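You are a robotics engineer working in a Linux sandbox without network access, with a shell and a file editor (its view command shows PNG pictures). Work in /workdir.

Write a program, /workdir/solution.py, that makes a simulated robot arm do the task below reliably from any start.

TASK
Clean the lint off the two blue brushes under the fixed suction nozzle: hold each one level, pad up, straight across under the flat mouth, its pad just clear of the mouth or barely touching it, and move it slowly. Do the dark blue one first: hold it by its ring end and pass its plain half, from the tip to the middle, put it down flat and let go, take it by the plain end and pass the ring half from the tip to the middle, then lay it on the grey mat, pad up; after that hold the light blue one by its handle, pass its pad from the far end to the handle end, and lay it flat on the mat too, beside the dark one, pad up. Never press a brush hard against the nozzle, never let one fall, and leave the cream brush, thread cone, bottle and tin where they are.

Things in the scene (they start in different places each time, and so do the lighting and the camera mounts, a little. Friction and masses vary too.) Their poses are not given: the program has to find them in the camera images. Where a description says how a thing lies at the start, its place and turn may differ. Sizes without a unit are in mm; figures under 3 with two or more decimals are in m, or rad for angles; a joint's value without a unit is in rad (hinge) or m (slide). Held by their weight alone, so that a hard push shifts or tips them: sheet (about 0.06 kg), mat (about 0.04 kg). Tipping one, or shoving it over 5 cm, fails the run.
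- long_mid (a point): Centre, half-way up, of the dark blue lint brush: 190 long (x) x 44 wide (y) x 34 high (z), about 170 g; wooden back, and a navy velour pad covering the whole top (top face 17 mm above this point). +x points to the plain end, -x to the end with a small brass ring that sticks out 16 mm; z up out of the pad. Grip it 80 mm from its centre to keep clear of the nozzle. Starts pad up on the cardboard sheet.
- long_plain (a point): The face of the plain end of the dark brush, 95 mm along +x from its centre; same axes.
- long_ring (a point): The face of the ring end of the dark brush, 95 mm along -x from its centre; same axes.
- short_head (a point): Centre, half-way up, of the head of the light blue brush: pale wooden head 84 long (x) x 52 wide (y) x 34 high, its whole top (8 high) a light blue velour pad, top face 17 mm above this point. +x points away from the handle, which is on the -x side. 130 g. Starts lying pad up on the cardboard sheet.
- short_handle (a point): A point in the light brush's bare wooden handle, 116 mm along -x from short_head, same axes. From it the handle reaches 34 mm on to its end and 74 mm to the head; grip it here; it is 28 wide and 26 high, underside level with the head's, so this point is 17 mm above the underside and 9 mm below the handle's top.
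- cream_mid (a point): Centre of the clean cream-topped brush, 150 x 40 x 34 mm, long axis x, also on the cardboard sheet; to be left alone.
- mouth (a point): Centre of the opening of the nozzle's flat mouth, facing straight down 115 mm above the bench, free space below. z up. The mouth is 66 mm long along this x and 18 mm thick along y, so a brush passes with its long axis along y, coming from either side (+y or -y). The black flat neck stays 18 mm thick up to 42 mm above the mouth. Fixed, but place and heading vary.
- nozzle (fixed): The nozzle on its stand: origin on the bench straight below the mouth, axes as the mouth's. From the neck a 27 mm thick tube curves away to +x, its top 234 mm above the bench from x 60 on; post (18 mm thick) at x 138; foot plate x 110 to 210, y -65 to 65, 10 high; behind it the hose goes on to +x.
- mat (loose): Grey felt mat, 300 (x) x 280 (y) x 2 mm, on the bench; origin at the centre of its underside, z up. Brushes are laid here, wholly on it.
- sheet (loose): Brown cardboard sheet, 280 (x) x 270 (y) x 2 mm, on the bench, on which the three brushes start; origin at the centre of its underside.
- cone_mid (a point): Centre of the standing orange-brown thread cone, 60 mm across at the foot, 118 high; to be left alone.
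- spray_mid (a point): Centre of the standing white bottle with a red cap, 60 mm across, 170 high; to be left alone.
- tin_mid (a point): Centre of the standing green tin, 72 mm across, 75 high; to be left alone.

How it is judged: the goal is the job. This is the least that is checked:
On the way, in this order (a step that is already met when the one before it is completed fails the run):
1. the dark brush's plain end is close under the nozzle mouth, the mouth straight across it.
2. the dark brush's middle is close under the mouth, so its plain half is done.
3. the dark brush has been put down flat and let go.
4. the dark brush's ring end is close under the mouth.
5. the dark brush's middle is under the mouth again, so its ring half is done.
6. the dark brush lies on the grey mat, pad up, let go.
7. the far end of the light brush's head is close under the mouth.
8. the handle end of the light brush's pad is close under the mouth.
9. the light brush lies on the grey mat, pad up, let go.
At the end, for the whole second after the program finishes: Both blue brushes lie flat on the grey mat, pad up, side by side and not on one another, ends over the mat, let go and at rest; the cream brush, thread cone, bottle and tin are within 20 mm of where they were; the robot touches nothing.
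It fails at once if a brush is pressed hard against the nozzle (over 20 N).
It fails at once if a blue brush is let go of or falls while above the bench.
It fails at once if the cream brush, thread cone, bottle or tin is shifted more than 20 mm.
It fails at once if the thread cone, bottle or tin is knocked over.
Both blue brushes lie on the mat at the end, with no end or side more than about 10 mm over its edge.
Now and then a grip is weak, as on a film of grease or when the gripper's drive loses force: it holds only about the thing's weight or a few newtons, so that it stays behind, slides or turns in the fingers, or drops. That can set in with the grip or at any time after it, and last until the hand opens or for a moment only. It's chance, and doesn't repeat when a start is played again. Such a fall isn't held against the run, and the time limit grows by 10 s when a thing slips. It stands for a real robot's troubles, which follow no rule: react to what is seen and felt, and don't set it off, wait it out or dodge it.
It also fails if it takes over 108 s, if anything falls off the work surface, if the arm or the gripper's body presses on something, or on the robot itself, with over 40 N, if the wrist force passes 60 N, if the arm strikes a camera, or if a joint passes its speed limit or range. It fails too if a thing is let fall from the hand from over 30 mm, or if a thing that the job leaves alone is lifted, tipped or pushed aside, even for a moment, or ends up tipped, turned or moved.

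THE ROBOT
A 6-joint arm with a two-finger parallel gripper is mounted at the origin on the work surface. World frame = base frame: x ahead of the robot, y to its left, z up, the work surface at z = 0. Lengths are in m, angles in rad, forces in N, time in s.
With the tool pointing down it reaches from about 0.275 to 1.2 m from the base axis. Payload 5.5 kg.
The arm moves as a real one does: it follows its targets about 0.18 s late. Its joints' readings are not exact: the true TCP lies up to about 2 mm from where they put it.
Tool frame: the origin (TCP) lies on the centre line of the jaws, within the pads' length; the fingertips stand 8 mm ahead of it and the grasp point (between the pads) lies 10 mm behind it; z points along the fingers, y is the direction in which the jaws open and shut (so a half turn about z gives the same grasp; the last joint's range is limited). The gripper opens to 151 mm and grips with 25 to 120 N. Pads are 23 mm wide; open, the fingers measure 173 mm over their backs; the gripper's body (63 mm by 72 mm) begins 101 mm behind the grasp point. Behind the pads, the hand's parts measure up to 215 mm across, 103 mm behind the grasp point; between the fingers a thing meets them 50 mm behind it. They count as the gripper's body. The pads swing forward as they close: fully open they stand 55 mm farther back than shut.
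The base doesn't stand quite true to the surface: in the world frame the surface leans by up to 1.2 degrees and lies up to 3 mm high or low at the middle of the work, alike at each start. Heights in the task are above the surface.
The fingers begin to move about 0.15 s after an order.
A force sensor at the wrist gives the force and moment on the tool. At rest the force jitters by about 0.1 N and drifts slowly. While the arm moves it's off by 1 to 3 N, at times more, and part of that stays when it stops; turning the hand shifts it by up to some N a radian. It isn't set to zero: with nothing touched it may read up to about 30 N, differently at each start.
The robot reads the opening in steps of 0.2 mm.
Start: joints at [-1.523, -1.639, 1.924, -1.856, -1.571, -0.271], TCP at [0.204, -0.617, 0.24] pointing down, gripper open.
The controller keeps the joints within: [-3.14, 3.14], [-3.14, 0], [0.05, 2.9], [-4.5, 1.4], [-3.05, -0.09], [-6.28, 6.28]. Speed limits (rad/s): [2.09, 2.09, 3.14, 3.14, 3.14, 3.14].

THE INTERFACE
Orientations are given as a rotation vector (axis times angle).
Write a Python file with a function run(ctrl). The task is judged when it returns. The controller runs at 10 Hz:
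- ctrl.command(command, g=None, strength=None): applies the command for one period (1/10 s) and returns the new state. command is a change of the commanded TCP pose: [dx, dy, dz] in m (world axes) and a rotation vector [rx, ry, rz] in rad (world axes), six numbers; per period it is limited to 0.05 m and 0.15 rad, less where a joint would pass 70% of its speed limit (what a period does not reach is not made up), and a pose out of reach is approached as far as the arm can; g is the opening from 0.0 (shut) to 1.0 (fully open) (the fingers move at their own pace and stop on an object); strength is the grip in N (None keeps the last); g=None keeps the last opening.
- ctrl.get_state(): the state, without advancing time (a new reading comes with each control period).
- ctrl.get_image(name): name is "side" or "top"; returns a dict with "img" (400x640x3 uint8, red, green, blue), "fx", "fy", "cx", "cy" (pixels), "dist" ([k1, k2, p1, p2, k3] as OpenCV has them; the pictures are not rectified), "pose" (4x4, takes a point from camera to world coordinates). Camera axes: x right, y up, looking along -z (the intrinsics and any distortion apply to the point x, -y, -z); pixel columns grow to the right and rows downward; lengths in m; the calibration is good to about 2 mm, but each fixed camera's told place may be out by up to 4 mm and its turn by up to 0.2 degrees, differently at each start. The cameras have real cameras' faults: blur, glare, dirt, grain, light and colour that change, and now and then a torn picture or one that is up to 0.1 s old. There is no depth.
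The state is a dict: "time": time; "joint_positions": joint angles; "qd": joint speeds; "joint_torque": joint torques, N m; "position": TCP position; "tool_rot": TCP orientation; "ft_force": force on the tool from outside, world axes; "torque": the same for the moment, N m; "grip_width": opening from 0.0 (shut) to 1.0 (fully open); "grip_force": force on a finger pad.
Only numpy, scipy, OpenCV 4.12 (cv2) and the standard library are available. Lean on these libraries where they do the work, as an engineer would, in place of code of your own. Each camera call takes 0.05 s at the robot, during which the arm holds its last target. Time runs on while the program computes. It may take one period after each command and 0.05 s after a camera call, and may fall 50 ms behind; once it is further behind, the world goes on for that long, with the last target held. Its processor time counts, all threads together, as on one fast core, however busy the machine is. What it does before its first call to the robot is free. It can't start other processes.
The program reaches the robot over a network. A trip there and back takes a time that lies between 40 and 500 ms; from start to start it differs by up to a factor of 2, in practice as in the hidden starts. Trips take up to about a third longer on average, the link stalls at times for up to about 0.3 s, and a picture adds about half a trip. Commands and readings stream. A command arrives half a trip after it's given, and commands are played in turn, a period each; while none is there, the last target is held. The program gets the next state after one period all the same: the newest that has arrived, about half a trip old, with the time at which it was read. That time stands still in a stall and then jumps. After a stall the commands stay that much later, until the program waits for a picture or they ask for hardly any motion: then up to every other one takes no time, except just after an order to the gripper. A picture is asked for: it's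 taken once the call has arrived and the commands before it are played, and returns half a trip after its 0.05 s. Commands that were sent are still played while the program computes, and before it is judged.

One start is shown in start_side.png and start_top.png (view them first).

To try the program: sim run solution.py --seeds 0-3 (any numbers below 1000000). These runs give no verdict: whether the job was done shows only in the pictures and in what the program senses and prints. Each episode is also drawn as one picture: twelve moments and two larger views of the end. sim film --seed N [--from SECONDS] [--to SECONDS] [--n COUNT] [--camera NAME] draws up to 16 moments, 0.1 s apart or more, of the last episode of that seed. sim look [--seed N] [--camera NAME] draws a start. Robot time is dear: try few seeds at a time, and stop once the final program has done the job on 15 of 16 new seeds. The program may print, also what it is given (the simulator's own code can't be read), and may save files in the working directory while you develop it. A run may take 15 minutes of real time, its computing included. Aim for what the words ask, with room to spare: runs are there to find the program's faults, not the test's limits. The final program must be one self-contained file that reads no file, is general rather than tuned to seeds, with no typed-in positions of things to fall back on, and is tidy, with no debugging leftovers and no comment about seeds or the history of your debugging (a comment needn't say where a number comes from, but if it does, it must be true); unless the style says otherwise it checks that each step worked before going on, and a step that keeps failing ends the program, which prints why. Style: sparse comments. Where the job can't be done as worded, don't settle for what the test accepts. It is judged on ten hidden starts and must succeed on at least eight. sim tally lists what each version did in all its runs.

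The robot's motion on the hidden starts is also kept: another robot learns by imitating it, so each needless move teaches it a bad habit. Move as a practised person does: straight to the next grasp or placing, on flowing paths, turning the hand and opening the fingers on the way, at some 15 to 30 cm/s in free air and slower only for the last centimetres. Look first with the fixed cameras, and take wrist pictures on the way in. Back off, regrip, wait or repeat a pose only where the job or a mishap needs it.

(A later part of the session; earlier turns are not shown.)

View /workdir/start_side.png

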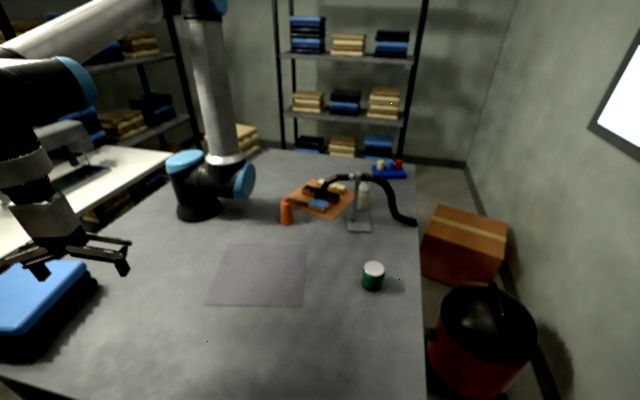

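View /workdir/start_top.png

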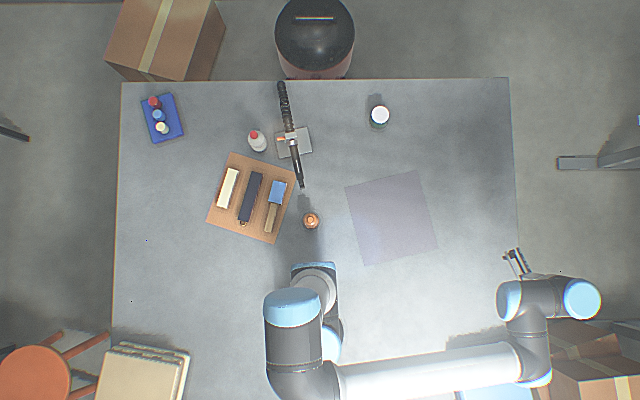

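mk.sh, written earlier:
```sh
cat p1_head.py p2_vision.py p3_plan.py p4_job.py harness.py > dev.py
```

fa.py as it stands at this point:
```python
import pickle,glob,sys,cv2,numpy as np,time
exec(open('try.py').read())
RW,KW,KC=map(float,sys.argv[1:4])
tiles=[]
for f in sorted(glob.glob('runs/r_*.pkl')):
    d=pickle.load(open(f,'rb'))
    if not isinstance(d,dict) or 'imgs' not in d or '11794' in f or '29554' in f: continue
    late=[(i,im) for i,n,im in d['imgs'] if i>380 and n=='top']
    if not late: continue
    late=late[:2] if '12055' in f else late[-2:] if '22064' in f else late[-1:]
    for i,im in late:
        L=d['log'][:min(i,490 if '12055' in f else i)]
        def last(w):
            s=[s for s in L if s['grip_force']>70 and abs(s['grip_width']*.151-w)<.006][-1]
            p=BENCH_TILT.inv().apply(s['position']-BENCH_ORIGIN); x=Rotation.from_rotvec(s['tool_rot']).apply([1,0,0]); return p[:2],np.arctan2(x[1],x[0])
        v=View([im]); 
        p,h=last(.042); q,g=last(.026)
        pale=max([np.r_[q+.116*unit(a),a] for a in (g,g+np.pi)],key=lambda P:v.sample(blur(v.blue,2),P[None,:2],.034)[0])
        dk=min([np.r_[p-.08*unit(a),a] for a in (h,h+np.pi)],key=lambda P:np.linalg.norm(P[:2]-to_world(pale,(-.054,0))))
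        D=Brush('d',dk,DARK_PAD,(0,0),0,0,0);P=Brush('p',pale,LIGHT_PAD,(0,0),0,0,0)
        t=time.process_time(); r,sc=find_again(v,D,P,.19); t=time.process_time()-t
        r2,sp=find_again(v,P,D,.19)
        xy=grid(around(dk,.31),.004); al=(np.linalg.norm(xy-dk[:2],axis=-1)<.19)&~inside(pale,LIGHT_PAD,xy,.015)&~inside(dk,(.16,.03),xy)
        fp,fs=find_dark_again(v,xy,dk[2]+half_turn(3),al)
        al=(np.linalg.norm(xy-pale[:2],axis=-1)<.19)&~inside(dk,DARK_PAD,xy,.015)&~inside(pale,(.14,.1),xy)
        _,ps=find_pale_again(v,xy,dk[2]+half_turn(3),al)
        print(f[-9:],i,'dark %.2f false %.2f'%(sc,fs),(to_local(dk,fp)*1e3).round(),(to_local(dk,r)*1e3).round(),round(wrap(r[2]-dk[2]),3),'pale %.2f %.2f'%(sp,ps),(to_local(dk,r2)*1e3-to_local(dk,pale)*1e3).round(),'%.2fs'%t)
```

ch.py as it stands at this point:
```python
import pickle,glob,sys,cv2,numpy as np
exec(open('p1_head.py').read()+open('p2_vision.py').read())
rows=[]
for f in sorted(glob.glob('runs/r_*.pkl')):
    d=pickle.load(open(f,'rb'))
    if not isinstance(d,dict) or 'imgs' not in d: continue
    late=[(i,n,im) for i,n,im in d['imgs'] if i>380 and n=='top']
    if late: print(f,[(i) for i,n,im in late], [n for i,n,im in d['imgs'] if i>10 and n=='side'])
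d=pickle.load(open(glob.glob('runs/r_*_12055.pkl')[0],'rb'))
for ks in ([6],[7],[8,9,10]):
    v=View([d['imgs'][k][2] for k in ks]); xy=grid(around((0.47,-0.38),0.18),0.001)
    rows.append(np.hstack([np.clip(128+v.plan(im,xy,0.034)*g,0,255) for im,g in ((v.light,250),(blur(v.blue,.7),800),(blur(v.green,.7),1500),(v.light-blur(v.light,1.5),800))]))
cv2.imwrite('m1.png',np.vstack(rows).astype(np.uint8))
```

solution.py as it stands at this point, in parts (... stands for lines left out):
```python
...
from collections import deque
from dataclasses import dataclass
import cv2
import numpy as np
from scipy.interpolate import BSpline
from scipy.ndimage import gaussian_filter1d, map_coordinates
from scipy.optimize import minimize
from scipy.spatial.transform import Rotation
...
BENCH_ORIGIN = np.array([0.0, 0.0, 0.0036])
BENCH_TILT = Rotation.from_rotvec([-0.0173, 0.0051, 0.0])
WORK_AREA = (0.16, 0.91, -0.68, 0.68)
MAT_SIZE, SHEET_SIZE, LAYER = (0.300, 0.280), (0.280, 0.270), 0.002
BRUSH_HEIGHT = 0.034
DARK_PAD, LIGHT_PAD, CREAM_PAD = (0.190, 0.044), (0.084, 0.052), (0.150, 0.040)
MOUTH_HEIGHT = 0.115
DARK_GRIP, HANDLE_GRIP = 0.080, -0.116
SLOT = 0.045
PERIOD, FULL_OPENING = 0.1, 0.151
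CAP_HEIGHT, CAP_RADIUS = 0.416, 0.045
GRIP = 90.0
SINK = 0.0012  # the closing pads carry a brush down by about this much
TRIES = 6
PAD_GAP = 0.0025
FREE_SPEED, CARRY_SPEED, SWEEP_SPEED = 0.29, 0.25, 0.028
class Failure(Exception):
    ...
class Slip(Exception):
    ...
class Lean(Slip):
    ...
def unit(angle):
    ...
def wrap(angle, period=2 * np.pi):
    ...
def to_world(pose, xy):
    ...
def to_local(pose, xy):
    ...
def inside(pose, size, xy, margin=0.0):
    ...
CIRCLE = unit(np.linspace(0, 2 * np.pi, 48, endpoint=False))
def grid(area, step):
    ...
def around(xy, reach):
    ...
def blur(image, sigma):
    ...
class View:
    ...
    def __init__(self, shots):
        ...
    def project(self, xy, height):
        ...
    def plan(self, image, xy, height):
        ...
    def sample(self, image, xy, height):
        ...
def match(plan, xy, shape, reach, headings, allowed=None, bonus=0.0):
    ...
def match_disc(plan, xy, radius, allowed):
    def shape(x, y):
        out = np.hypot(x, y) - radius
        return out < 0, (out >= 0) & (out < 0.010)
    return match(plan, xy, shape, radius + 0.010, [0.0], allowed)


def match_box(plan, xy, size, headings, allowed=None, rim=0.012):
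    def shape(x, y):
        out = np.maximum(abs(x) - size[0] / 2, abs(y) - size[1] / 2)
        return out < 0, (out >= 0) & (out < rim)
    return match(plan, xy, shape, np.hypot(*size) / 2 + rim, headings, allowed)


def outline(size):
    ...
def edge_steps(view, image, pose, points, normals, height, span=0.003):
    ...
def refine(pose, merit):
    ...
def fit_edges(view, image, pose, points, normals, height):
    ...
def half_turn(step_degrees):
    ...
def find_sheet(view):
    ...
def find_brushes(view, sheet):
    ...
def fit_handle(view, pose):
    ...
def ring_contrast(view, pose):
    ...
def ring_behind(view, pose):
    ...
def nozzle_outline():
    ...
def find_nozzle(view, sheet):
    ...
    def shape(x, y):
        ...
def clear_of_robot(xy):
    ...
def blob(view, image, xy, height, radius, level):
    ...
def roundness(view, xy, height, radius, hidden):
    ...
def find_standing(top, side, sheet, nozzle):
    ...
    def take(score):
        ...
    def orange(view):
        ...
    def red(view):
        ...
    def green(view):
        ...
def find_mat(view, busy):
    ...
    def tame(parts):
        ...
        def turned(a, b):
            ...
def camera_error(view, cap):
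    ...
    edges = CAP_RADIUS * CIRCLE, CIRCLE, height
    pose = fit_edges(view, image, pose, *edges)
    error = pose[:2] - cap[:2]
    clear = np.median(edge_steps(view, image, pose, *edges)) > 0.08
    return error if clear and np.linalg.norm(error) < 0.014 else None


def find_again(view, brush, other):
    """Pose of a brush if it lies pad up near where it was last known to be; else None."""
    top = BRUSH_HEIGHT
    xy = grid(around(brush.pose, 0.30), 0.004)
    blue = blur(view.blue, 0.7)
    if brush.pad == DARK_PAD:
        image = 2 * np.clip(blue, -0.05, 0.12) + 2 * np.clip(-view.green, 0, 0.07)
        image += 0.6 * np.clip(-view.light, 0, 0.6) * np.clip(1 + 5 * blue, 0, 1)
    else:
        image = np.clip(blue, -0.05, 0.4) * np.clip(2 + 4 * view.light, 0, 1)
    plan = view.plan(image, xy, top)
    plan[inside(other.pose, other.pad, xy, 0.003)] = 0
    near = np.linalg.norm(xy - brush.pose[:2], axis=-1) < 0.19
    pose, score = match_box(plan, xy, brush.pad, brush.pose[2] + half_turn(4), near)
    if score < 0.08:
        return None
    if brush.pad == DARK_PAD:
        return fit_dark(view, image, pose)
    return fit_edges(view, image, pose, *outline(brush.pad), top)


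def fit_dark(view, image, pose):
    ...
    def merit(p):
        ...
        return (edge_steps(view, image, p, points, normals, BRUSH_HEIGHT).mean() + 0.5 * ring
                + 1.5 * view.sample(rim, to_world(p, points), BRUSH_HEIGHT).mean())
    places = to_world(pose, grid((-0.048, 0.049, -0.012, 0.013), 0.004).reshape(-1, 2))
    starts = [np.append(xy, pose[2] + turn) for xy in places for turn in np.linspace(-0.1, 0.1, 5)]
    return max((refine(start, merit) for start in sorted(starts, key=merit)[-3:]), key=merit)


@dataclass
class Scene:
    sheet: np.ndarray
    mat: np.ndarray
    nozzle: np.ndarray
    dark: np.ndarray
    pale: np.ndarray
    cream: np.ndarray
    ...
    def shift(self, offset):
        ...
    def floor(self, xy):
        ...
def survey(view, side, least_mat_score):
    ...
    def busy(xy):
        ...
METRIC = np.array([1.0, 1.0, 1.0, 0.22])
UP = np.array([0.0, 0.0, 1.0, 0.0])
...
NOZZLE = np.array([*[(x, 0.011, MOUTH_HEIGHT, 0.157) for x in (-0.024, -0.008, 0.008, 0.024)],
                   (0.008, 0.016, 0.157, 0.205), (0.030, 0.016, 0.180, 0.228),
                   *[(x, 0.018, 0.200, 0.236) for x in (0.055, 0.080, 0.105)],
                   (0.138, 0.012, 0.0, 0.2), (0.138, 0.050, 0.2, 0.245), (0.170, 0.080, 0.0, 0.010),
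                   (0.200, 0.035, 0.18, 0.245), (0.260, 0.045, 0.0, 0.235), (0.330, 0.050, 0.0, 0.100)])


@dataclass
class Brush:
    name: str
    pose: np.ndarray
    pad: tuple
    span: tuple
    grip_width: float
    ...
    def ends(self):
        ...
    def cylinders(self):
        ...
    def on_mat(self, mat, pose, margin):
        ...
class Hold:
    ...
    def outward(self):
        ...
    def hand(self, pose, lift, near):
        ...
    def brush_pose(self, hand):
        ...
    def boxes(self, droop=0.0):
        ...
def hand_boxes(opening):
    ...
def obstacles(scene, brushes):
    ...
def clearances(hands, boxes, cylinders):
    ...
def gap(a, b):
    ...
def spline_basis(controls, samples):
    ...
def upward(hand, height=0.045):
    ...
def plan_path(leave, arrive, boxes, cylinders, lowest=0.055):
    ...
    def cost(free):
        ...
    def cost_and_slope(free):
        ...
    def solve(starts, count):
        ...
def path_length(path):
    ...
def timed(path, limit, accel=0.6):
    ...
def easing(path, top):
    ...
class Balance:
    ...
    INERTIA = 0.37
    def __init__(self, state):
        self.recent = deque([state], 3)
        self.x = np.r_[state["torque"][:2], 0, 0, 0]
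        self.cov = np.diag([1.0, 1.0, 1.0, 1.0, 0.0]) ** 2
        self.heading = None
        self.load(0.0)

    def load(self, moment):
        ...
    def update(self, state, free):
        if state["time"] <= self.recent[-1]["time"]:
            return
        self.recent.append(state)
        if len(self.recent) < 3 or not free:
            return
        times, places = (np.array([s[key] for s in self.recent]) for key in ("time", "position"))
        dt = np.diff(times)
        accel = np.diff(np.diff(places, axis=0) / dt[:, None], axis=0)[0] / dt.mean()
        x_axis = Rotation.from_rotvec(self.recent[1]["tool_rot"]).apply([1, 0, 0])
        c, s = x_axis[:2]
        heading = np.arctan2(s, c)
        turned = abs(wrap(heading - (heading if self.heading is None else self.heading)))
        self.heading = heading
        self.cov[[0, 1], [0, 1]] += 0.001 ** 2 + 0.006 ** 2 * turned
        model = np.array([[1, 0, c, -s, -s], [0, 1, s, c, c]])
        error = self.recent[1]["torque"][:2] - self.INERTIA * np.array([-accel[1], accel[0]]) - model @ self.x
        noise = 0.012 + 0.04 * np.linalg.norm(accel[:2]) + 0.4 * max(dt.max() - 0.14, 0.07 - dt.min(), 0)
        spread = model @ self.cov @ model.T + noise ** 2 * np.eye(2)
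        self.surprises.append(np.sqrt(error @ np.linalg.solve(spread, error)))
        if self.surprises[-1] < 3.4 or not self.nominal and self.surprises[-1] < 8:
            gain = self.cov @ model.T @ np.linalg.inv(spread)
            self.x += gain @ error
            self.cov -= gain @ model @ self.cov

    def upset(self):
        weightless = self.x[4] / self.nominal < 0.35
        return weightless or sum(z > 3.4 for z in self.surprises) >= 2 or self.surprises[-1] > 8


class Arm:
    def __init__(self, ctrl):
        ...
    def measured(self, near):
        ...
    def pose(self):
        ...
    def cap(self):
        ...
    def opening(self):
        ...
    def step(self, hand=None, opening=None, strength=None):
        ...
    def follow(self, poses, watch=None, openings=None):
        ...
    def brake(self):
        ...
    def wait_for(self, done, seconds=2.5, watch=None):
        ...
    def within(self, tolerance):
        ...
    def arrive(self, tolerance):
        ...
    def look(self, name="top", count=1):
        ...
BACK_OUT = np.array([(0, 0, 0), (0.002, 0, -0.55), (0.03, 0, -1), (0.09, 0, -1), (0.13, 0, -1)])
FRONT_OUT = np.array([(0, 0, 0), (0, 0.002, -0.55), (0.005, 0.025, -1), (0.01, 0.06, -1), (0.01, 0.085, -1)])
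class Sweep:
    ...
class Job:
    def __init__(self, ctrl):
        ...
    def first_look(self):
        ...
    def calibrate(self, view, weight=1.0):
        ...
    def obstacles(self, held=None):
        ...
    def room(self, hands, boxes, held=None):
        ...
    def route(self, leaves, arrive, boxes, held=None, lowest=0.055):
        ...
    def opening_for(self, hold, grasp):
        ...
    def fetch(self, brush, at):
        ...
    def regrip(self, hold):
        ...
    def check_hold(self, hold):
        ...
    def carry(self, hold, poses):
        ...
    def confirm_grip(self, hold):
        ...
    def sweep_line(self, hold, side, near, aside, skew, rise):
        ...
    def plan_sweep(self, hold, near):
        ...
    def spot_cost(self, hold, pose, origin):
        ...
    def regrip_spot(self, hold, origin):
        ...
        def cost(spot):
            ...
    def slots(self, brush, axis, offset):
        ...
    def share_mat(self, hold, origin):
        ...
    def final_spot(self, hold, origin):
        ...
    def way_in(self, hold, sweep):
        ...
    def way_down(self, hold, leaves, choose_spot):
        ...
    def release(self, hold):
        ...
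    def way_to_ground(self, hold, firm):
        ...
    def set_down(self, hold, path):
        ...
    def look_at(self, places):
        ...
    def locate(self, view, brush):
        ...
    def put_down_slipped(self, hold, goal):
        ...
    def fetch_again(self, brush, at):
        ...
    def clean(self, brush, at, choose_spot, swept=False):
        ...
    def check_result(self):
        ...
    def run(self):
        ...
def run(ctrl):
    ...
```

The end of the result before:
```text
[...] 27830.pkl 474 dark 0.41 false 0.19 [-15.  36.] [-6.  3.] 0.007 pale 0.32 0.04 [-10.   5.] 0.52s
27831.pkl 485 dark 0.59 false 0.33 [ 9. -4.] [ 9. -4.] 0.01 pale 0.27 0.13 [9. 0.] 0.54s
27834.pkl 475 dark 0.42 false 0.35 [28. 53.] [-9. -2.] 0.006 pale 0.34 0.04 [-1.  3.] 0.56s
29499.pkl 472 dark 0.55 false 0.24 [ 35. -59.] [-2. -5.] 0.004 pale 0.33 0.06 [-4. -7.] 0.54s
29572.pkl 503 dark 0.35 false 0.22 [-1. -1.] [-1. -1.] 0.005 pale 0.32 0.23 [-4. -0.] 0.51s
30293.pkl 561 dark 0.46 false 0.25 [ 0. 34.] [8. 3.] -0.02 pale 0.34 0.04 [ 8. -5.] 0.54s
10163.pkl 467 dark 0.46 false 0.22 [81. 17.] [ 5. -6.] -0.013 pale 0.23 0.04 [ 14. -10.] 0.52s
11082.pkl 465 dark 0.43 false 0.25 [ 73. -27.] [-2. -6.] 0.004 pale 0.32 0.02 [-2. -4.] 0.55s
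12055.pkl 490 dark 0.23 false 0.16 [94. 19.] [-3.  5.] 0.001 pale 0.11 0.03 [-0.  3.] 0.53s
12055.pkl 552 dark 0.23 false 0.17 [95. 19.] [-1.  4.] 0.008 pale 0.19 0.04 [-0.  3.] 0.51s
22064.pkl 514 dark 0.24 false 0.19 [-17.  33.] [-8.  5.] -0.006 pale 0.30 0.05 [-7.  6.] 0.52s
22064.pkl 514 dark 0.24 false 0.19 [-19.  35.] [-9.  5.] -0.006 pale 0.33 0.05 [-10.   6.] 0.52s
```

```bash
cd /workdir; python3 - <<'E'
s=open('try.py').read()
def rep(a,b,n=1):
    global s
    assert s.count(a)==n,(a,s.count(a)); s=s.replace(a,b)
rep("KW * blur","2.5 * blur"); rep("0, KC)","0, 0.15)"); rep("RW * np.clip","np.clip")
rep("def match_box(plan, xy, size, headings, allowed=None, rim=0.012):","def match_box(plan, xy, size, headings, allowed=None, bonus=0.0, rim=0.012):")
rep("/ 2 + rim, headings, allowed)","/ 2 + rim, headings, allowed, bonus)")
rep("def find_pale_again(view, xy, headings, allowed):","def find_pale_again(view, xy, *search):")
rep("xy, LIGHT_PAD, headings, allowed)\n    return fit_edges(view, image, pose, *outline(LIGHT_PAD), BRUSH_HEIGHT), score",
    "xy, LIGHT_PAD, *search)\n    return fit_edges(view, image, pose, *outline(LIGHT_PAD), BRUSH_HEIGHT) if score > 0.07 else None")
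rep("def find_dark_again(view, xy, headings, allowed):","def find_dark_again(view, xy, *search):")
rep('''    pose, score = match([view.plan(image, xy, BRUSH_HEIGHT) for image in (fill, rim, brass)], xy, shape, 0.115,
                        headings, allowed)
''','''    pose, score = match([view.plan(image, xy, BRUSH_HEIGHT) for image in (fill, rim, brass)], xy, shape, 0.115, *search)
''')
rep("key=merit), score","key=merit) if score > 0.17 else None")
old=s[s.index('def find_again'):s.index('@dataclass\nclass Scene')]
rep(old,'''def find_again(view, brush, other):
    """Pose of a brush if it lies pad up, by preference where it was last known to be; else None."""
    xy = grid(around(brush.pose, 0.31), 0.004)
    away = np.linalg.norm(xy - brush.pose[:2], axis=-1)
    allowed = (away < 0.19) & ~inside(other.pose, other.pad, xy, 0.015)
    find = find_dark_again if brush.pad == DARK_PAD else find_pale_again
    return find(view, xy, brush.pose[2] + half_turn(3), allowed, -0.04 * (away > 0.02))


''')
open('solution.py','w').write(s)
t=open('fa.py').read()
t=t.replace("try.py","solution.py").replace("RW,KW,KC=map(float,sys.argv[1:4])\n","")
t=t[:t.index("        t=time.process_time(); r,sc")]+'''        out=[]
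        for sh in ((0,0,0),(.04,-.03,.3)):
            D.pose=dk+sh; P.pose=pale; r=find_again(v,D,P); D.pose=dk; P.pose=pale+sh; r2=find_again(v,P,D); P.pose=pale
            out+=[None if r is None else (to_local(dk,r)*1e3).round(),None if r2 is None else (to_local(pale,r2)*1e3).round()]
        v0=View([x[2] for x in d['imgs'][:3]]); sheet=find_sheet(v0); a,b,c=find_brushes(v0,sheet)
        v0=View([d['imgs'][0][2]]); D.pose=a+(.02,.02,.2); P.pose=b; r=find_again(v0,D,P); D.pose=a; P.pose=b+(.02,.02,.2); r2=find_again(v0,P,D)
        print(f[-9:],*out,'sheet',None if r is None else (to_local(a,r)*1e3).round(),None if r2 is None else (to_local(b,r2)*1e3).round())
'''
open('fb.py','w').write(t)
E
OMP_NUM_THREADS=1 python3 fb.py; awk 'length>120{print FNR}' solution.py; sim film --seed 304 --from 8.6 --to 11.6 --n 16 --camera side;  sim film --seed 305 --from 27.4 --to 30.4 --n 16 --camera side
```

```text
16900.pkl [4. 3.] [-4.  3.] [4. 3.] [-4.  3.] sheet [2. 1.] [-3.  0.]
16902.pkl [ 1. -2.] [-4.  5.] [ 1. -2.] [3. 5.] sheet [-4. -3.] [-4.  0.]
21049.pkl [-1. -0.] [ 1. -0.] [-1. -1.] [ 1. -0.] sheet [1. 1.] [3. 0.]
21052.pkl [-4.  2.] [ 3. -5.] [-4.  2.] [ 3. -5.] sheet [-2.  2.] [ 4. -1.]
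21054.pkl [-2. -3.] [ 4. 10.] [-2. -3.] [ 4. 10.] sheet [ 2. -1.] [4. 0.]
21056.pkl [-1. -4.] [-2.  4.] [-1. -4.] [-2.  4.] sheet [-2. -1.] [-3. -4.]
23006.pkl [-4. -4.] [5. 2.] [-5. -4.] [5. 2.] sheet [-3. -2.] [-4.  1.]
23604.pkl [-7.  4.] [ 6. -2.] [-7.  3.] [ 6. -2.] sheet [-3. -1.] [ 2. -1.]
27826.pkl [ 6. -3.] [-5.  9.] [ 6. -3.] [-5.  9.] sheet [ 3. -1.] [-3.  1.]
27830.pkl [-6.  3.] [10. -5.] [-6.  3.] [10. -5.] sheet [-3. -4.] [-2. -1.]
27831.pkl [ 9. -4.] [-9. -0.] [ 9. -4.] [-9. -0.] sheet [1. 3.] [ 3. -0.]
27834.pkl [-9. -2.] [ 1. -3.] [-9. -2.] [ 1. -3.] sheet [-1.  1.] [ 3. -1.]
29499.pkl [-2. -5.] [4. 7.] [-2. -5.] [4. 7.] sheet [-3. -2.] [-2. -0.]
29572.pkl [-1. -1.] [4. 0.] [-1. -1.] [4. 0.] sheet [-2.  2.] [ 2. -0.]
30293.pkl [8. 3.] [-8.  5.] [8. 3.] [-8.  5.] sheet [-2. -1.] [4. 1.]
10163.pkl [ 5. -6.] [-14.  10.] [ 5. -6.] [-14.  10.] sheet [-1. -1.] [2. 0.]
11082.pkl [-2. -6.] [2. 4.] [-2. -6.] [2. 4.] sheet [-3.  1.] [ 3. -0.]
12055.pkl [-3.  5.] [ 0. -3.] [-3.  5.] [ 0. -3.] sheet [-6.  0.] [1. 1.]
12055.pkl [-1.  4.] [ 0. -3.] [-2.  5.] [ 0. -3.] sheet [-6.  0.] [1. 1.]
22064.pkl [-8.  5.] [ 7. -6.] [-8.  5.] [ 7. -6.] sheet [-2. -3.] [2. 0.]
22064.pkl [-9.  5.] [10. -6.] [-9.  6.] [ 7. -6.] sheet [-2. -3.] [2. 0.]
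picture: /workdir/pics/part_3_304.png
picture: /workdir/pics/part_4_305.png
```

View /workdir/pics/part_3_304.png

View /workdir/pics/part_4_305.png

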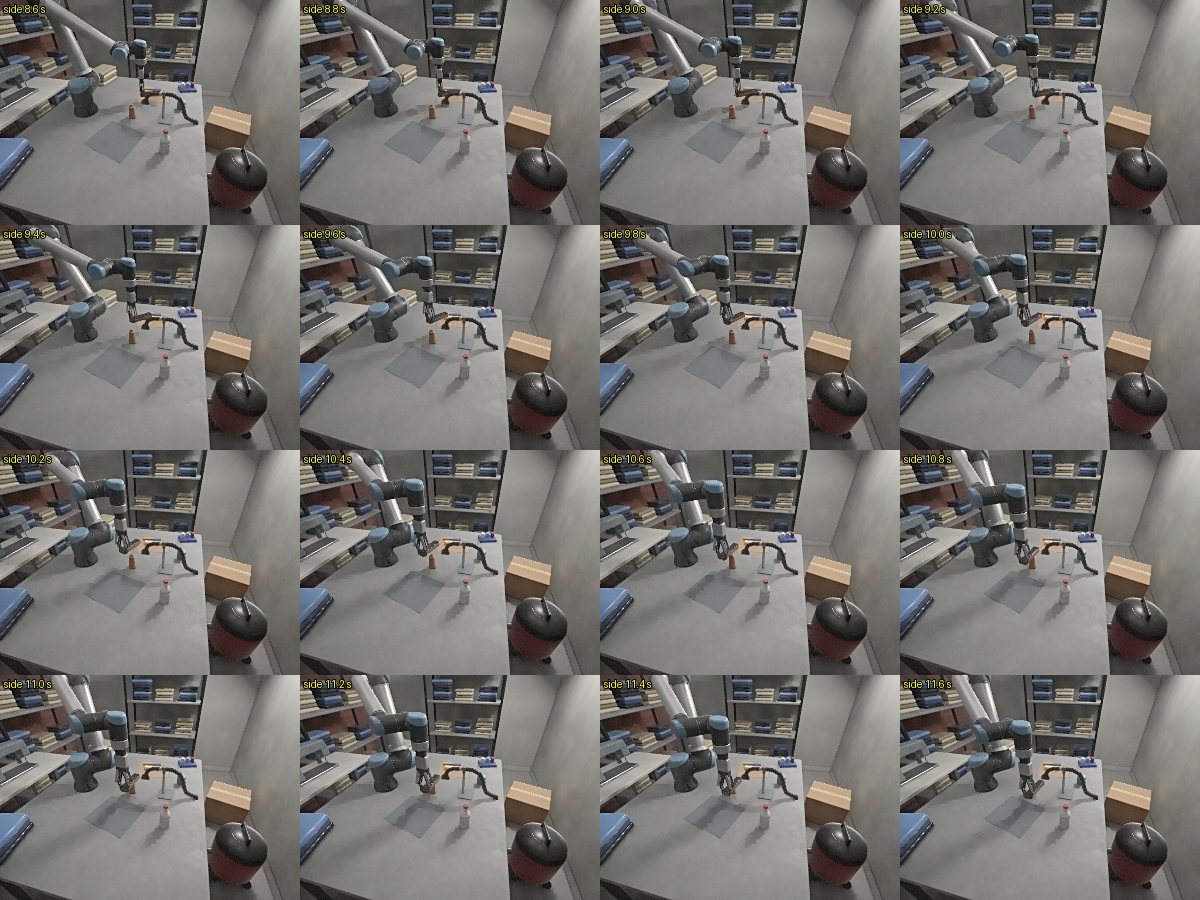

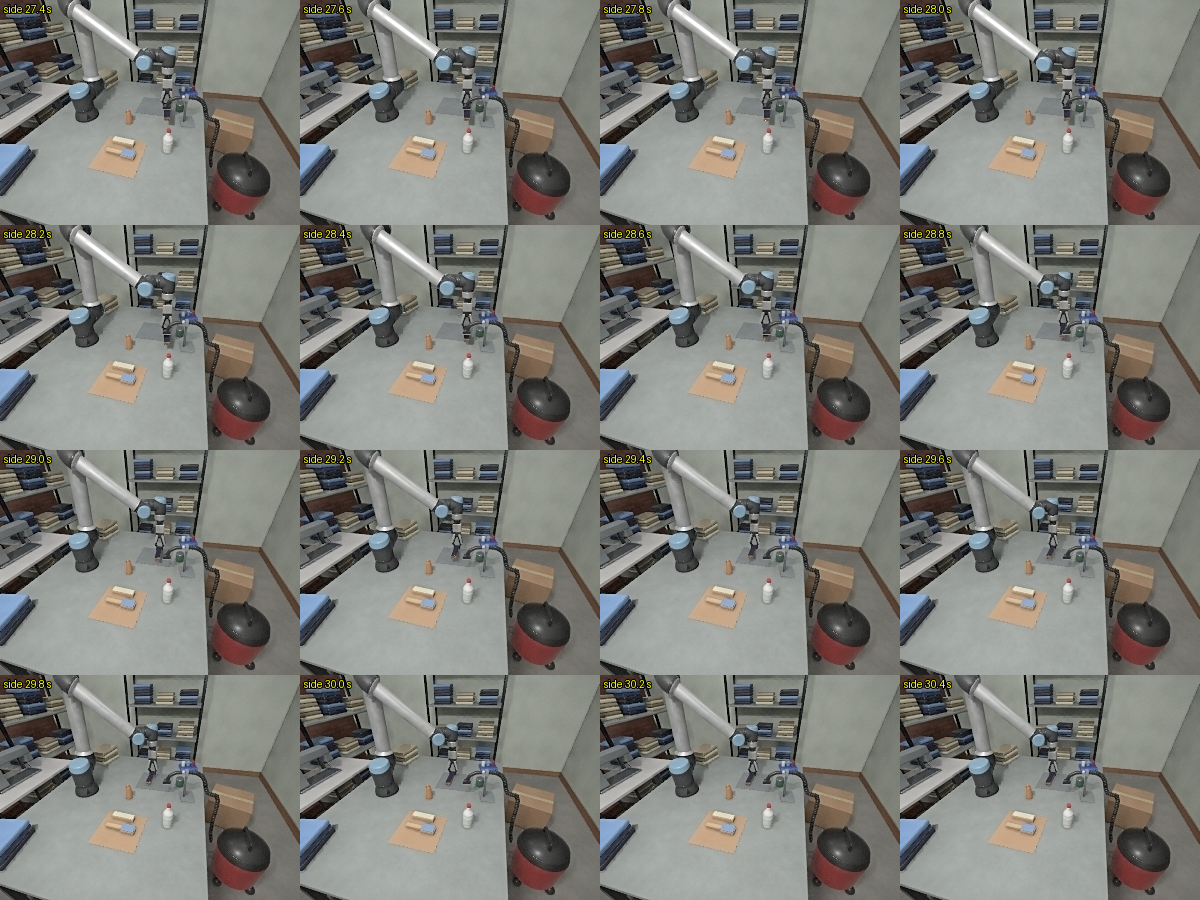

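```bash
cd /workdir; sh mk.sh; sim run dev.py --seeds 304-305 | tee o.txt | grep -v drawn; cat dump.py; ls *.py
```

```text
seed 304: ran (57.95 s, 1.58 s of it while the program computed)
  peaks (forces smoothed over 0.04 s; joint_speed as a share of its limit): {'wrist_N': 22.52, 'joint_speed': 0.43}
  printed:
    log /workdir/runs/r_1799219744_24151.pkl
    The dark brush slipped at 10.4 s: its weight has shifted
seed 305: ran (50.43 s, 1.36 s of it while the program computed)
  peaks (forces smoothed over 0.04 s; joint_speed as a share of its limit): {'wrist_N': 25.13, 'joint_speed': 0.37}
  printed:
    log /workdir/runs/r_1799219744_24153.pkl
2 run
import sys
exec(''.join(open(f).read() for f in ('p1_head.py','p2_vision.py','p3_plan.py','p4_job.py')))
from pl import ld,glob
np.set_printoptions(precision=2,suppress=True,linewidth=200)
L=ld(glob.glob('runs/*%s.pkl'%sys.argv[1])[0])['log']; W=[tuple(map(float,a.split('-'))) for a in sys.argv[2:]]
tob=lambda p:BENCH_TILT.inv().apply(p-BENCH_ORIGIN)
for i,l in enumerate(L):
    if any(a<=l['time']<=b for a,b in W):
        R=Rotation.from_rotvec(l['tool_rot']); j=min(i+1,len(L)-1); dt=np.diff([L[k]['time'] for k in(i-1,i,j)])+1e-6
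        a=np.diff(np.diff([L[k]['position'] for k in(i-1,i,j)],axis=0)/dt[:,None],axis=0)[0]/dt.mean()
        T=l['torque']-L[0]['torque']-.37*np.array([-a[1],a[0],0])
        print('%.2f cmd h %.1f'%(l['time'],tob(l['cp'])[2]*1e3),(tob(l['position'])*1e3).round(1),'F',(l['ft_force']-L[0]['ft_force']).round(1),'T',R.inv().apply(T)*[1,-1,-1],'g%.0f w %.1f f %.1f'%(l['g']*151,l['grip_width']*151,l['grip_force']))
al.py
capfit.py
ch.py
dev.py
dev2.py
dump.py
ed.py
ends.py
ex1.py
ex1_body.py
ex2.py
ex_common.py
fa.py
fake.py
fb.py
gf.py
grab.py
harness.py
hook1.py
hook2.py
hook3.py
mont.py
p1_head.py
p2_old.py
p2_try.py
p2_vision.py
p3_plan.py
p4_job.py
pl.py
reg.py
reg2.py
rp.py
sol_v1.py
solution.py
t2.py
t3.py
t4.py
t5.py
try.py
tv.py
viz.py
```

```bash
cd /workdir; python3 dump.py 24151 8.6-11.2; cat > bal.py <<'E'
import sys,glob,pickle
exec(open(sys.argv[1]).read())
np.set_printoptions(precision=3,suppress=True,linewidth=200)
def replay(f,show=None):
    L=pickle.load(open(f,'rb'))['log']; b=Balance(L[0]); out=[]; held=False; hz=lambda l:BENCH_TILT.inv().apply(l['position']-BENCH_ORIGIN)[2]; prev=L[0]
    for i,l in enumerate(L):
        b.update(l,hz(prev)>0.015); prev=l
        if not held and l['grip_force']>72 and hz(l)<.02:
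            held=True; m=.14 if l['grip_width']*.151>.035 else .10
            best=None
            for sg in (1,-1):
                import copy; c=copy.deepcopy(b); c.load(sg*m); z=[]; p=l
                for k in L[i+1:]:
                    if k['grip_force']<72 or k['g']>0: break
                    n=c.recent[-1]['time']; c.update(k,hz(p)>0.015); p=k
                    if k['time']>n: z.append((k['time'],c.surprises[-1],sorted([0,*c.surprises])[-2],c.x[4]/c.nominal,c.upset()))
                if len(z)>5 and (best is None or np.mean(np.array(z)[:,3])>best[0]): best=np.mean(np.array(z)[:,3]),sg,np.array(z)
            if best: b.load(best[1]*m); out.append(best[2])
        elif held and l['grip_force']<10: held=False; b.load(0.)
    return out
for f in sorted(glob.glob('runs/r_*.pkl')):
    if int(f.split('_')[1])<1799217200: continue
    o=replay(f)
    print(f[-9:-4],' | '.join('%4.1f %.1f %.1f %.2f%s'%(z[z[:,2].argmax(),0],z[:,2].max(),z[:,1].max(),z[:,3].min(),'!' if z[:,4].any() else ' ') for z in o))
E
python3 bal.py solution.py
```

```text
8.65 cmd h 94.8 [415.6 256.1  66.1] F [ 3.1  0.4 -1.2] T [ 0.08  0.07 -0.04] g0 w 40.7 f 92.7
8.75 cmd h 102.8 [411.1 238.5  76. ] F [ 2.2  0.4 -1.7] T [ 0.09  0.08 -0.04] g0 w 40.7 f 92.7
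8.85 cmd h 110.7 [406.4 220.4  85.1] F [ 2.7  0.5 -1.9] T [ 0.08  0.08 -0.04] g0 w 40.7 f 92.7
8.94 cmd h 118.3 [402.  203.5  93. ] F [ 2.5  0.6 -2. ] T [ 0.08  0.06 -0.04] g0 w 40.7 f 92.6
9.05 cmd h 125.7 [396.7 183.5 101.8] F [ 2.   0.8 -1.4] T [ 0.08  0.06 -0.03] g0 w 40.7 f 92.6
9.15 cmd h 133.0 [391.8 165.  109.6] F [ 1.4  0.1 -2.3] T [ 0.07  0.06 -0.04] g0 w 40.7 f 92.6
9.24 cmd h 140.0 [387.4 148.  116.7] F [ 2.1  0.5 -1.7] T [ 0.07  0.06 -0.03] g0 w 40.7 f 92.6
9.35 cmd h 146.7 [382.1 128.1 124.8] F [ 1.8  0.9 -2.8] T [ 0.07  0.05 -0.02] g0 w 40.7 f 92.6
9.45 cmd h 153.1 [377.3 110.  131.9] F [ 1.3  1.2 -2.6] T [ 0.07  0.04 -0.02] g0 w 40.7 f 92.6
9.54 cmd h 159.1 [373.   93.4 138.4] F [ 1.4  1.9 -1.4] T [ 0.05  0.05 -0.02] g0 w 40.7 f 92.6
9.65 cmd h 164.7 [368.6  73.6 145.7] F [ 1.1  1.5 -2.2] T [ 0.08  0.04 -0.02] g0 w 40.7 f 92.6
9.75 cmd h 170.1 [365.5  54.8 152. ] F [ 1.4  2.4 -2.8] T [ 0.06  0.04 -0.01] g0 w 40.7 f 92.6
9.85 cmd h 175.2 [364.   34.9 158. ] F [ 2.1  1.8 -1.9] T [ 0.06  0.03 -0.01] g0 w 40.7 f 92.6
9.95 cmd h 179.7 [364.2  13.8 163.7] F [ 1.8  0.3 -1.9] T [ 0.06  0.04 -0.  ] g0 w 40.7 f 92.6
10.05 cmd h 183.3 [365.7  -8.3 169.1] F [ 2.4  2.4 -1.2] T [ 0.06  0.03 -0.01] g0 w 40.7 f 92.6
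10.07 cmd h 185.4 [366.  -12.1 170. ] F [ 2.6  2.7 -1.2] T [0.06 0.04 0.01] g0 w 40.7 f 92.6
10.25 cmd h 185.5 [371.8 -54.  178.6] F [ 2.7 -0.4 -1.4] T [-0.07  0.18  0.  ] g0 w 40.7 f 92.6
10.35 cmd h 182.5 [374.9 -71.9 181.6] F [ 1.8  2.2 -1.6] T [ 0.08 -0.04  0.01] g0 w 40.7 f 92.6
10.45 cmd h 175.4 [379.2 -90.1 183.7] F [ 2.1  1.6 -0.3] T [0.04 0.02 0.01] g0 w 40.7 f 92.6
10.55 cmd h 171.8 [ 385.7 -110.9  184.8] F [ 1.2  1.3 -0.4] T [ 0.03  0.03 -0.  ] g0 w 40.7 f 92.6
10.65 cmd h 170.4 [ 394.2 -131.9  183.6] F [ 1.7  1.5 -0.6] T [0.05 0.04 0.01] g0 w 40.7 f 92.6
10.75 cmd h 170.0 [ 404.2 -150.7  179.6] F [ 3.   0.5 -1.9] T [0.   0.05 0.02] g0 w 40.7 f 92.6
10.85 cmd h 167.5 [ 412.3 -164.1  175.2] F [ 2.6  0.8 -2.5] T [0.01 0.04 0.02] g0 w 40.7 f 92.6
10.94 cmd h 161.5 [ 417.  -171.5  172.5] F [ 2.8  0.3 -2.4] T [0.01 0.05 0.01] g0 w 40.7 f 92.6
11.05 cmd h 152.6 [ 419.8 -175.5  170.5] F [ 2.1  1.9 -1.4] T [0.02 0.04 0.01] g0 w 40.7 f 92.6
11.15 cmd h 142.7 [ 421.9 -177.4  168.6] F [ 1.8  2.1 -1.2] T [0.04 0.02 0.02] g0 w 40.7 f 92.6
21049 10.7 8.0 8.3 0.37! | 26.3 1.6 2.0 0.79  | 41.2 1.8 2.1 1.00 
21052  8.6 0.9 31.6 1.00! | 25.6 1.9 2.3 1.00  | 32.3 1.5 1.7 1.00  | 54.1 6.8 8.5 -0.19!
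21054  9.9 3.2 24.8 1.00! | 19.3 1.4 2.1 1.00  | 34.8 1.8 11.7 1.00! | 44.4 1.1 1.9 1.00  | 58.6 7.4 7.4 0.94!
21056 10.7 7.5 7.6 0.67! | 37.4 1.3 1.5 0.75  | 46.8 6.8 6.9 0.87! | 62.7 7.0 7.4 0.76!
23006 17.4 1.2 1.4 0.72  | 27.6 7.0 7.1 0.81! | 48.1 1.2 1.6 1.00 
23604  8.5 7.2 7.6 1.00! | 18.8 7.5 7.8 1.00! | 32.2 7.4 7.6 0.39! | 48.1 1.0 1.5 0.82  | 72.2 1.5 2.6 1.00 
27826 18.1 1.2 1.6 1.00  | 32.6 1.2 2.3 1.00  | 48.3 1.0 1.2 0.95 
27830  8.9 7.2 7.4 1.00! | 23.9 7.3 7.5 1.00! | 40.2 3.4 7.0 1.00 
27831 11.0 7.9 8.0 1.00! | 22.5 7.5 7.7 1.00! | 47.2 1.6 1.8 1.00 
27834 16.7 1.6 1.9 1.00  | 21.6 1.7 2.7 1.00  | 44.5 1.2 2.0 0.90 
29499  8.8 6.6 6.8 1.00! | 22.4 6.8 6.9 1.00! | 38.2 7.1 7.5 1.00!
29554 15.3 34.8 41.0 0.72! | 24.2 7.6 7.7 1.00! | 37.5 35.0 47.3 1.00! | 52.1 29.1 35.2 1.00! | 67.0 32.3 53.3 1.00! | 81.7 32.7 53.4 1.00!
29572 15.8 1.4 2.2 1.00  | 28.0 1.3 1.8 1.00  | 37.6 7.1 7.3 0.74! | 47.9 6.7 6.9 1.00!
30293 11.6 7.3 7.5 1.00! | 27.4 6.2 7.3 1.00! | 32.7 7.2 7.4 1.00! | 46.7 6.9 6.9 1.00!
10163 15.2 1.5 1.9 0.83  | 25.5 7.8 7.9 1.00! | 37.9 7.5 7.9 1.00!
11082 12.5 7.6 7.8 1.00! | 24.4 2.0 2.5 0.80  | 39.6 3.0 3.5 1.00 
12055 11.5 7.2 7.4 1.00! | 24.9 3.1 3.9 0.68  | 49.3 1.9 2.7 1.00 
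22064 18.6 1.1 4.0 0.93  | 27.2 1.3 1.7 1.00  | 44.6 1.1 1.4 1.00 
24151  8.9 7.6 7.9 1.00! | 15.1 2.4 3.3 1.00  | 33.1 7.5 8.2 1.00! | 46.0 1.4 2.2 0.96 
24153 17.5 1.3 1.8 1.00  | 29.5 2.0 4.5 1.00  | 37.0 6.9 7.1 1.00!
```

```bash
cd /workdir; python3 - <<'E'
t=open('bal.py').read()
t=t.replace("np.mean(np.array(z)[:,3])>best[0]): best=np.mean(np.array(z)[:,3])","-np.mean(np.array(z)[:25,1])>best[0]): best=-np.mean(np.array(z)[:25,1])")
open('bal.py','w').write(t)
s=open('solution.py').read()
def rep(a,b,n=1):
    global s
    assert s.count(a)==n,(a,s.count(a)); s=s.replace(a,b)
rep('''        noise = 0.012 + 0.04 * np.linalg.norm(accel[:2]) + 0.4 * max(dt.max() - 0.14, 0.07 - dt.min(), 0)
        spread = model @ self.cov @ model.T + noise ** 2 * np.eye(2)
''','''        # Uneven readings mean a stall of the link, which shakes the arm for some periods.
        uneven = max(dt.max() - 0.14, 0.07 - dt.min(), 0)
        self.shake = max(0.04 * np.linalg.norm(accel[:2]) + 0.4 * uneven, 0.6 * self.shake)
        spread = model @ self.cov @ model.T + (0.012 + self.shake) ** 2 * np.eye(2)
''')
rep("        self.heading = None\n","        self.heading = None\n        self.shake = 0.0\n")
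open('try.py','w').write(s)
E
export OMP_NUM_THREADS=1; python3 bal.py solution.py >a1 & python3 bal.py try.py > a2; wait; cat a1; echo; cat a2
```

```text
21049 15.7 2.1 2.3 0.69  | 23.5 1.7 2.0 0.80  | 41.2 1.7 2.2 1.00 
21052  8.6 0.9 31.6 1.00! | 25.6 1.9 2.3 1.00  | 32.3 1.5 1.7 1.00  | 56.9 1.7 5.0 0.79 
21054  9.9 3.2 24.8 1.00! | 19.3 1.4 2.1 1.00  | 34.8 1.8 11.7 1.00! | 44.4 1.1 1.9 1.00  | 68.3 0.8 1.8 0.94 
21056 15.7 1.4 1.6 0.69  | 37.4 1.3 1.6 0.75  | 51.5 0.9 1.2 0.79  | 61.0 1.6 3.4 0.81 
23006 17.4 1.2 1.4 0.72  | 27.6 1.0 2.2 0.69  | 48.1 1.2 1.6 1.00 
23604  8.5 1.1 1.1 0.80  | 19.3 1.0 1.1 0.83  | 37.6 2.7 3.2 0.73  | 48.1 1.1 1.4 0.79  | 72.2 1.5 2.5 1.00 
27826 18.1 1.2 1.6 1.00  | 32.6 1.2 2.3 1.00  | 48.3 1.0 1.2 0.95 
27830  8.2 1.1 2.0 0.75  | 23.8 1.1 1.4 0.72  | 40.2 3.4 6.9 1.00 
27831 10.6 1.4 1.7 0.82  | 22.7 1.3 1.6 0.77  | 47.2 1.6 1.8 1.00 
27834 16.7 1.6 1.9 1.00  | 21.6 1.7 2.7 1.00  | 44.5 1.2 2.0 0.90 
29499  8.4 1.4 3.5 0.63  | 28.4 1.0 1.4 0.67  | 38.5 0.9 1.4 0.85 
29554 15.4 49.2 53.5 0.81! | 24.5 0.9 1.4 0.80  | 37.6 55.5 65.1 0.83! | 52.2 41.1 53.1 0.67! | 67.0 39.0 113.0 0.75! | 81.7 38.9 111.8 0.69!
29572 15.8 1.4 2.2 1.00  | 28.0 1.3 1.8 1.00  | 39.1 1.0 4.2 0.86  | 42.3 1.1 1.4 0.72 
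30293 20.1 1.2 1.8 0.76  | 27.4 1.8 2.3 0.57  | 32.6 1.4 2.2 0.59  | 56.1 1.1 1.8 0.75 
10163 15.2 1.5 1.9 0.83  | 25.5 1.6 4.2 0.76  | 42.3 1.3 1.7 0.86 
11082  9.8 1.9 2.4 0.62  | 24.4 1.7 2.6 0.88  | 39.6 3.1 3.2 1.00 
12055  8.2 1.1 1.4 0.69  | 24.9 3.1 3.9 0.67  | 49.3 1.8 2.7 1.00 
22064 18.6 1.1 4.0 0.93  | 27.2 1.3 1.7 1.00  | 44.6 1.1 1.4 1.00 
24151 10.4 4.4 4.4 0.84! | 15.1 1.9 2.0 1.00  | 28.4 1.2 1.7 0.80  | 46.0 1.4 2.2 0.96 
24153 17.5 1.3 1.8 1.00  | 29.5 2.0 4.5 1.00  | 38.3 0.9 1.4 0.80 

21049  8.1 1.8 2.2 0.69  | 23.5 1.7 2.0 0.76  | 41.2 1.7 2.1 1.00 
21052  9.7 0.8 31.2 1.00! | 25.6 1.7 2.2 1.00  | 32.3 1.5 1.7 1.00  | 56.9 1.7 4.4 0.79 
21054  9.9 3.1 24.8 1.00! | 19.3 1.5 1.9 1.00  | 34.8 1.8 11.7 1.00! | 44.4 1.1 1.9 1.00  | 68.3 0.8 1.4 0.92 
21056 17.4 1.0 1.6 0.69  | 30.9 1.1 1.6 0.73  | 51.5 0.9 1.2 0.78  | 61.0 1.4 3.5 0.79 
23006 19.6 1.0 1.4 0.72  | 27.6 1.0 2.2 0.68  | 49.3 1.0 1.6 1.00 
23604  8.5 1.1 1.1 0.80  | 19.3 1.0 1.1 0.82  | 37.6 2.7 3.2 0.73  | 51.9 0.9 1.4 0.78  | 72.2 1.5 2.0 1.00 
27826 18.1 1.2 1.6 1.00  | 32.6 1.2 2.0 1.00  | 48.3 1.0 1.2 0.97 
27830  8.2 1.1 2.0 0.75  | 32.0 1.1 1.4 0.71  | 40.2 3.4 6.3 1.00 
27831 13.7 1.4 1.7 0.82  | 26.7 1.2 1.6 0.77  | 47.2 1.6 1.8 1.00 
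27834 16.7 1.6 1.8 1.00  | 21.6 1.7 2.3 1.00  | 44.5 1.2 2.0 0.90 
29499  8.4 1.6 2.9 0.60  | 28.4 1.0 1.2 0.67  | 38.5 0.8 1.2 0.85 
29554 15.4 49.2 52.5 0.81! | 24.5 0.9 1.3 0.80  | 37.6 44.9 55.5 0.84! | 52.2 40.9 41.1 0.65! | 67.0 39.0 73.2 0.75! | 81.7 38.9 73.0 0.68!
29572 15.8 1.4 2.2 1.00  | 28.0 1.2 1.8 1.00  | 39.1 1.0 4.2 0.86  | 42.3 1.1 1.4 0.72 
30293 20.1 1.2 1.7 0.67  | 27.4 1.8 2.3 0.57  | 32.6 1.4 2.2 0.58  | 54.1 1.1 1.7 0.74 
10163 15.2 1.3 1.9 0.82  | 25.5 1.6 4.2 0.76  | 42.3 1.3 1.7 0.86 
11082 10.0 2.4 3.0 0.44  | 30.4 1.5 2.5 0.91  | 39.6 1.4 3.1 1.00 
12055 17.4 1.0 1.1 0.73  | 24.9 3.0 3.1 0.67  | 49.3 1.9 2.7 1.00 
22064 18.6 1.1 3.5 0.93  | 27.2 1.2 1.8 1.00  | 44.6 1.1 1.4 1.00 
24151 10.4 2.6 4.4 0.83  | 15.1 1.8 1.9 1.00  | 34.5 1.1 1.6 0.80  | 46.0 1.4 2.2 0.96 
24153 17.5 1.3 1.8 1.00  | 29.5 1.6 2.4 1.00  | 38.3 0.9 1.4 0.80
```

```bash
cd /workdir; python3 dump.py 27830 39.5-40.9; echo; python3 dump.py 12055 24.3-25.4
```

```text
39.56 cmd h 77.9 [538.5 -68.8  89.4] F [-0.3  0.6 -1.3] T [ 0.01  0.08 -0.11] g0 w 23.8 f 91.6
39.66 cmd h 73.9 [547.  -89.   86.3] F [ 0.5 -0.5 -1.2] T [-0.    0.07 -0.11] g0 w 23.8 f 91.6
39.77 cmd h 70.0 [ 556.9 -110.9   82.4] F [ 0.5 -0.  -1.1] T [-0.    0.08 -0.11] g0 w 23.8 f 91.6
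39.79 cmd h 66.7 [ 559.3 -115.9   81.5] F [-0.3 -0.1 -0.9] T [ 0.01  0.08 -0.1 ] g0 w 23.8 f 91.6
39.97 cmd h 64.5 [ 577.5 -150.7   74.8] F [ 1.5 -1.7 -1.1] T [-0.1   0.18 -0.1 ] g0 w 23.8 f 91.6
40.05 cmd h 64.3 [ 584.3 -163.1   72.3] F [ 1.  -2.1 -1.5] T [-0.13  0.23 -0.11] g0 w 23.8 f 91.7
40.17 cmd h 66.1 [ 592.2 -176.2   69.6] F [-0.1  0.6 -1.6] T [ 0.01  0.05 -0.1 ] g0 w 23.8 f 91.7
40.27 cmd h 69.3 [ 603.  -191.5   67.3] F [-0.7 -0.7 -1.5] T [-0.01  0.08 -0.1 ] g0 w 23.8 f 91.7
40.37 cmd h 72.9 [ 616.4 -208.2   65.7] F [ 0.4 -0.3 -0.8] T [-0.01  0.09 -0.09] g0 w 23.8 f 91.7
40.47 cmd h 76.1 [ 631.2 -223.9   65.5] F [-0.5 -1.2 -1.3] T [-0.03  0.1  -0.09] g0 w 23.8 f 91.7
40.57 cmd h 78.7 [ 645.6 -236.6   66.8] F [-0.4 -2.1 -1.2] T [-0.04  0.1  -0.09] g0 w 23.8 f 91.7
40.67 cmd h 80.5 [ 658.  -245.2   69.3] F [ 0.4 -0.9 -1.2] T [-0.03  0.06 -0.09] g0 w 23.8 f 91.7
40.77 cmd h 82.1 [ 667.3 -250.    72.4] F [ 0.3 -1.  -0.6] T [-0.02  0.08 -0.1 ] g0 w 23.8 f 91.7
40.87 cmd h 83.6 [ 673.3 -251.7   75.3] F [ 0.4 -0.2 -0.8] T [-0.03  0.09 -0.08] g0 w 23.8 f 91.7

24.31 cmd h 41.3 [ 554.9 -286.2   12.9] F [ 0.7  0.8 -1.9] T [-0.32 -0.36  0.04] g0 w 40.7 f 92.7
24.42 cmd h 47.9 [ 554.9 -285.8   18. ] F [ 0.5  0.9 -2.5] T [-0.32 -0.36  0.04] g0 w 40.7 f 92.7
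24.48 cmd h 51.4 [ 555.1 -284.9   22.7] F [ 0.5  0.1 -2.3] T [-0.57 -0.23  0.04] g0 w 40.7 f 92.7
24.48 cmd h 52.8 [ 555.1 -284.9   22.7] F [ 0.5  0.1 -2.3] T [-0.24 -0.39  0.04] g0 w 40.7 f 92.7
24.72 cmd h 53.1 [ 557.  -270.7   41.9] F [ 0.4  0.7 -0.6] T [-0.18 -0.43  0.04] g0 w 40.7 f 92.7
24.82 cmd h 52.8 [ 557.7 -264.9   45.8] F [ 0.1 -0.1 -0.7] T [-0.41 -0.3   0.04] g0 w 40.7 f 92.7
24.91 cmd h 52.4 [ 558.6 -256.4   48.3] F [ 1.1 -0.6 -1.9] T [-0.35 -0.33  0.05] g0 w 40.7 f 92.7
25.02 cmd h 51.9 [ 560.7 -239.    50.8] F [ 1.6 -0.1 -1.5] T [-0.34 -0.35  0.03] g0 w 40.7 f 92.7
25.12 cmd h 51.4 [ 562.8 -219.1   52.1] F [ 0.4  0.  -0.9] T [-0.37 -0.35  0.03] g0 w 40.7 f 92.7
25.22 cmd h 51.0 [ 564.8 -197.8   52.7] F [ 0.8 -0.  -1.5] T [-0.38 -0.35  0.04] g0 w 40.7 f 92.7
25.32 cmd h 50.6 [ 566.5 -175.9   52.5] F [ 1.7  0.4 -2.2] T [-0.4  -0.35  0.03] g0 w 40.7 f 92.7
```

```bash
cd /workdir; sed -i 's/+ 0.4 \* uneven, 0.6 \* self.shake)/+ 1.2 * uneven, 0.65 * self.shake)/; s/self.nominal < 0.35/self.nominal < 0.3/' try.py; OMP_NUM_THREADS=1 python3 bal.py try.py; cp try.py solution.py; sh mk.sh; diff sol_v1.py solution.py | grep -c '^[<>]'
```

```text
21049  8.1 1.7 2.1 0.69  | 26.3 1.6 2.0 0.77  | 41.2 1.7 2.1 1.00 
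21052  7.9 0.8 30.5 1.00! | 25.6 1.6 2.0 1.00  | 32.3 1.4 1.7 1.00  | 56.9 1.7 4.1 0.79 
21054  9.9 3.1 24.7 1.00! | 19.3 1.5 2.0 1.00  | 34.8 1.8 11.7 1.00! | 44.4 1.1 1.7 1.00  | 68.3 0.8 1.4 0.93 
21056  9.3 1.0 1.6 0.69  | 30.9 1.1 1.6 0.73  | 51.5 0.9 1.2 0.78  | 62.8 1.1 2.9 0.77 
23006 19.6 1.0 1.4 0.72  | 27.6 1.0 2.2 0.68  | 49.3 1.0 1.6 1.00 
23604  8.5 1.1 1.1 0.80  | 19.3 1.0 1.1 0.81  | 37.6 1.9 3.1 0.73  | 51.7 0.9 1.4 0.79  | 72.2 1.4 1.8 1.00 
27826 18.1 1.2 1.6 1.00  | 32.6 1.2 2.2 1.00  | 48.3 1.0 1.2 0.93 
27830  8.2 1.1 2.0 0.75  | 32.0 1.0 1.3 0.72  | 40.2 2.0 3.9 1.00 
27831 13.7 1.4 1.7 0.82  | 26.7 1.3 1.6 0.77  | 47.2 1.6 1.8 1.00 
27834 16.7 1.6 1.8 1.00  | 21.6 1.6 2.3 1.00  | 44.5 1.2 2.0 0.90 
29499  8.4 1.5 2.8 0.60  | 28.4 1.0 1.2 0.66  | 38.5 0.8 1.2 0.85 
29554 15.4 49.2 50.2 0.81! | 24.5 0.9 1.3 0.80  | 37.6 43.0 55.5 0.84! | 52.2 39.1 41.1 0.64! | 67.0 39.0 70.1 0.75! | 81.7 38.9 70.0 0.68!
29572 15.8 1.4 2.2 1.00  | 24.2 1.1 1.8 1.00  | 39.1 1.1 2.5 0.85  | 42.3 1.1 1.4 0.72 
30293 20.1 1.2 1.7 0.67  | 27.4 1.8 2.3 0.57  | 32.6 1.4 2.2 0.58  | 54.1 1.1 1.7 0.75 
10163 15.2 1.3 1.9 0.82  | 25.5 1.6 4.1 0.77  | 42.3 1.3 1.7 0.85 
11082 10.0 2.5 3.2 0.46  | 30.4 1.5 1.5 0.90  | 46.2 0.8 1.4 1.00 
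12055 17.4 1.1 1.1 0.74  | 24.9 1.3 1.3 0.68  | 49.3 1.3 2.7 1.00 
22064 18.6 1.1 3.4 0.93  | 27.2 1.2 1.7 1.00  | 44.6 1.1 1.4 1.00 
24151 10.4 1.5 2.5 0.83  | 15.1 2.0 2.3 1.00  | 34.5 1.1 1.6 0.79  | 46.0 1.4 2.2 0.96 
24153 17.5 1.3 1.8 1.00  | 28.1 1.4 1.8 1.00  | 38.3 0.9 1.4 0.80 
93
```

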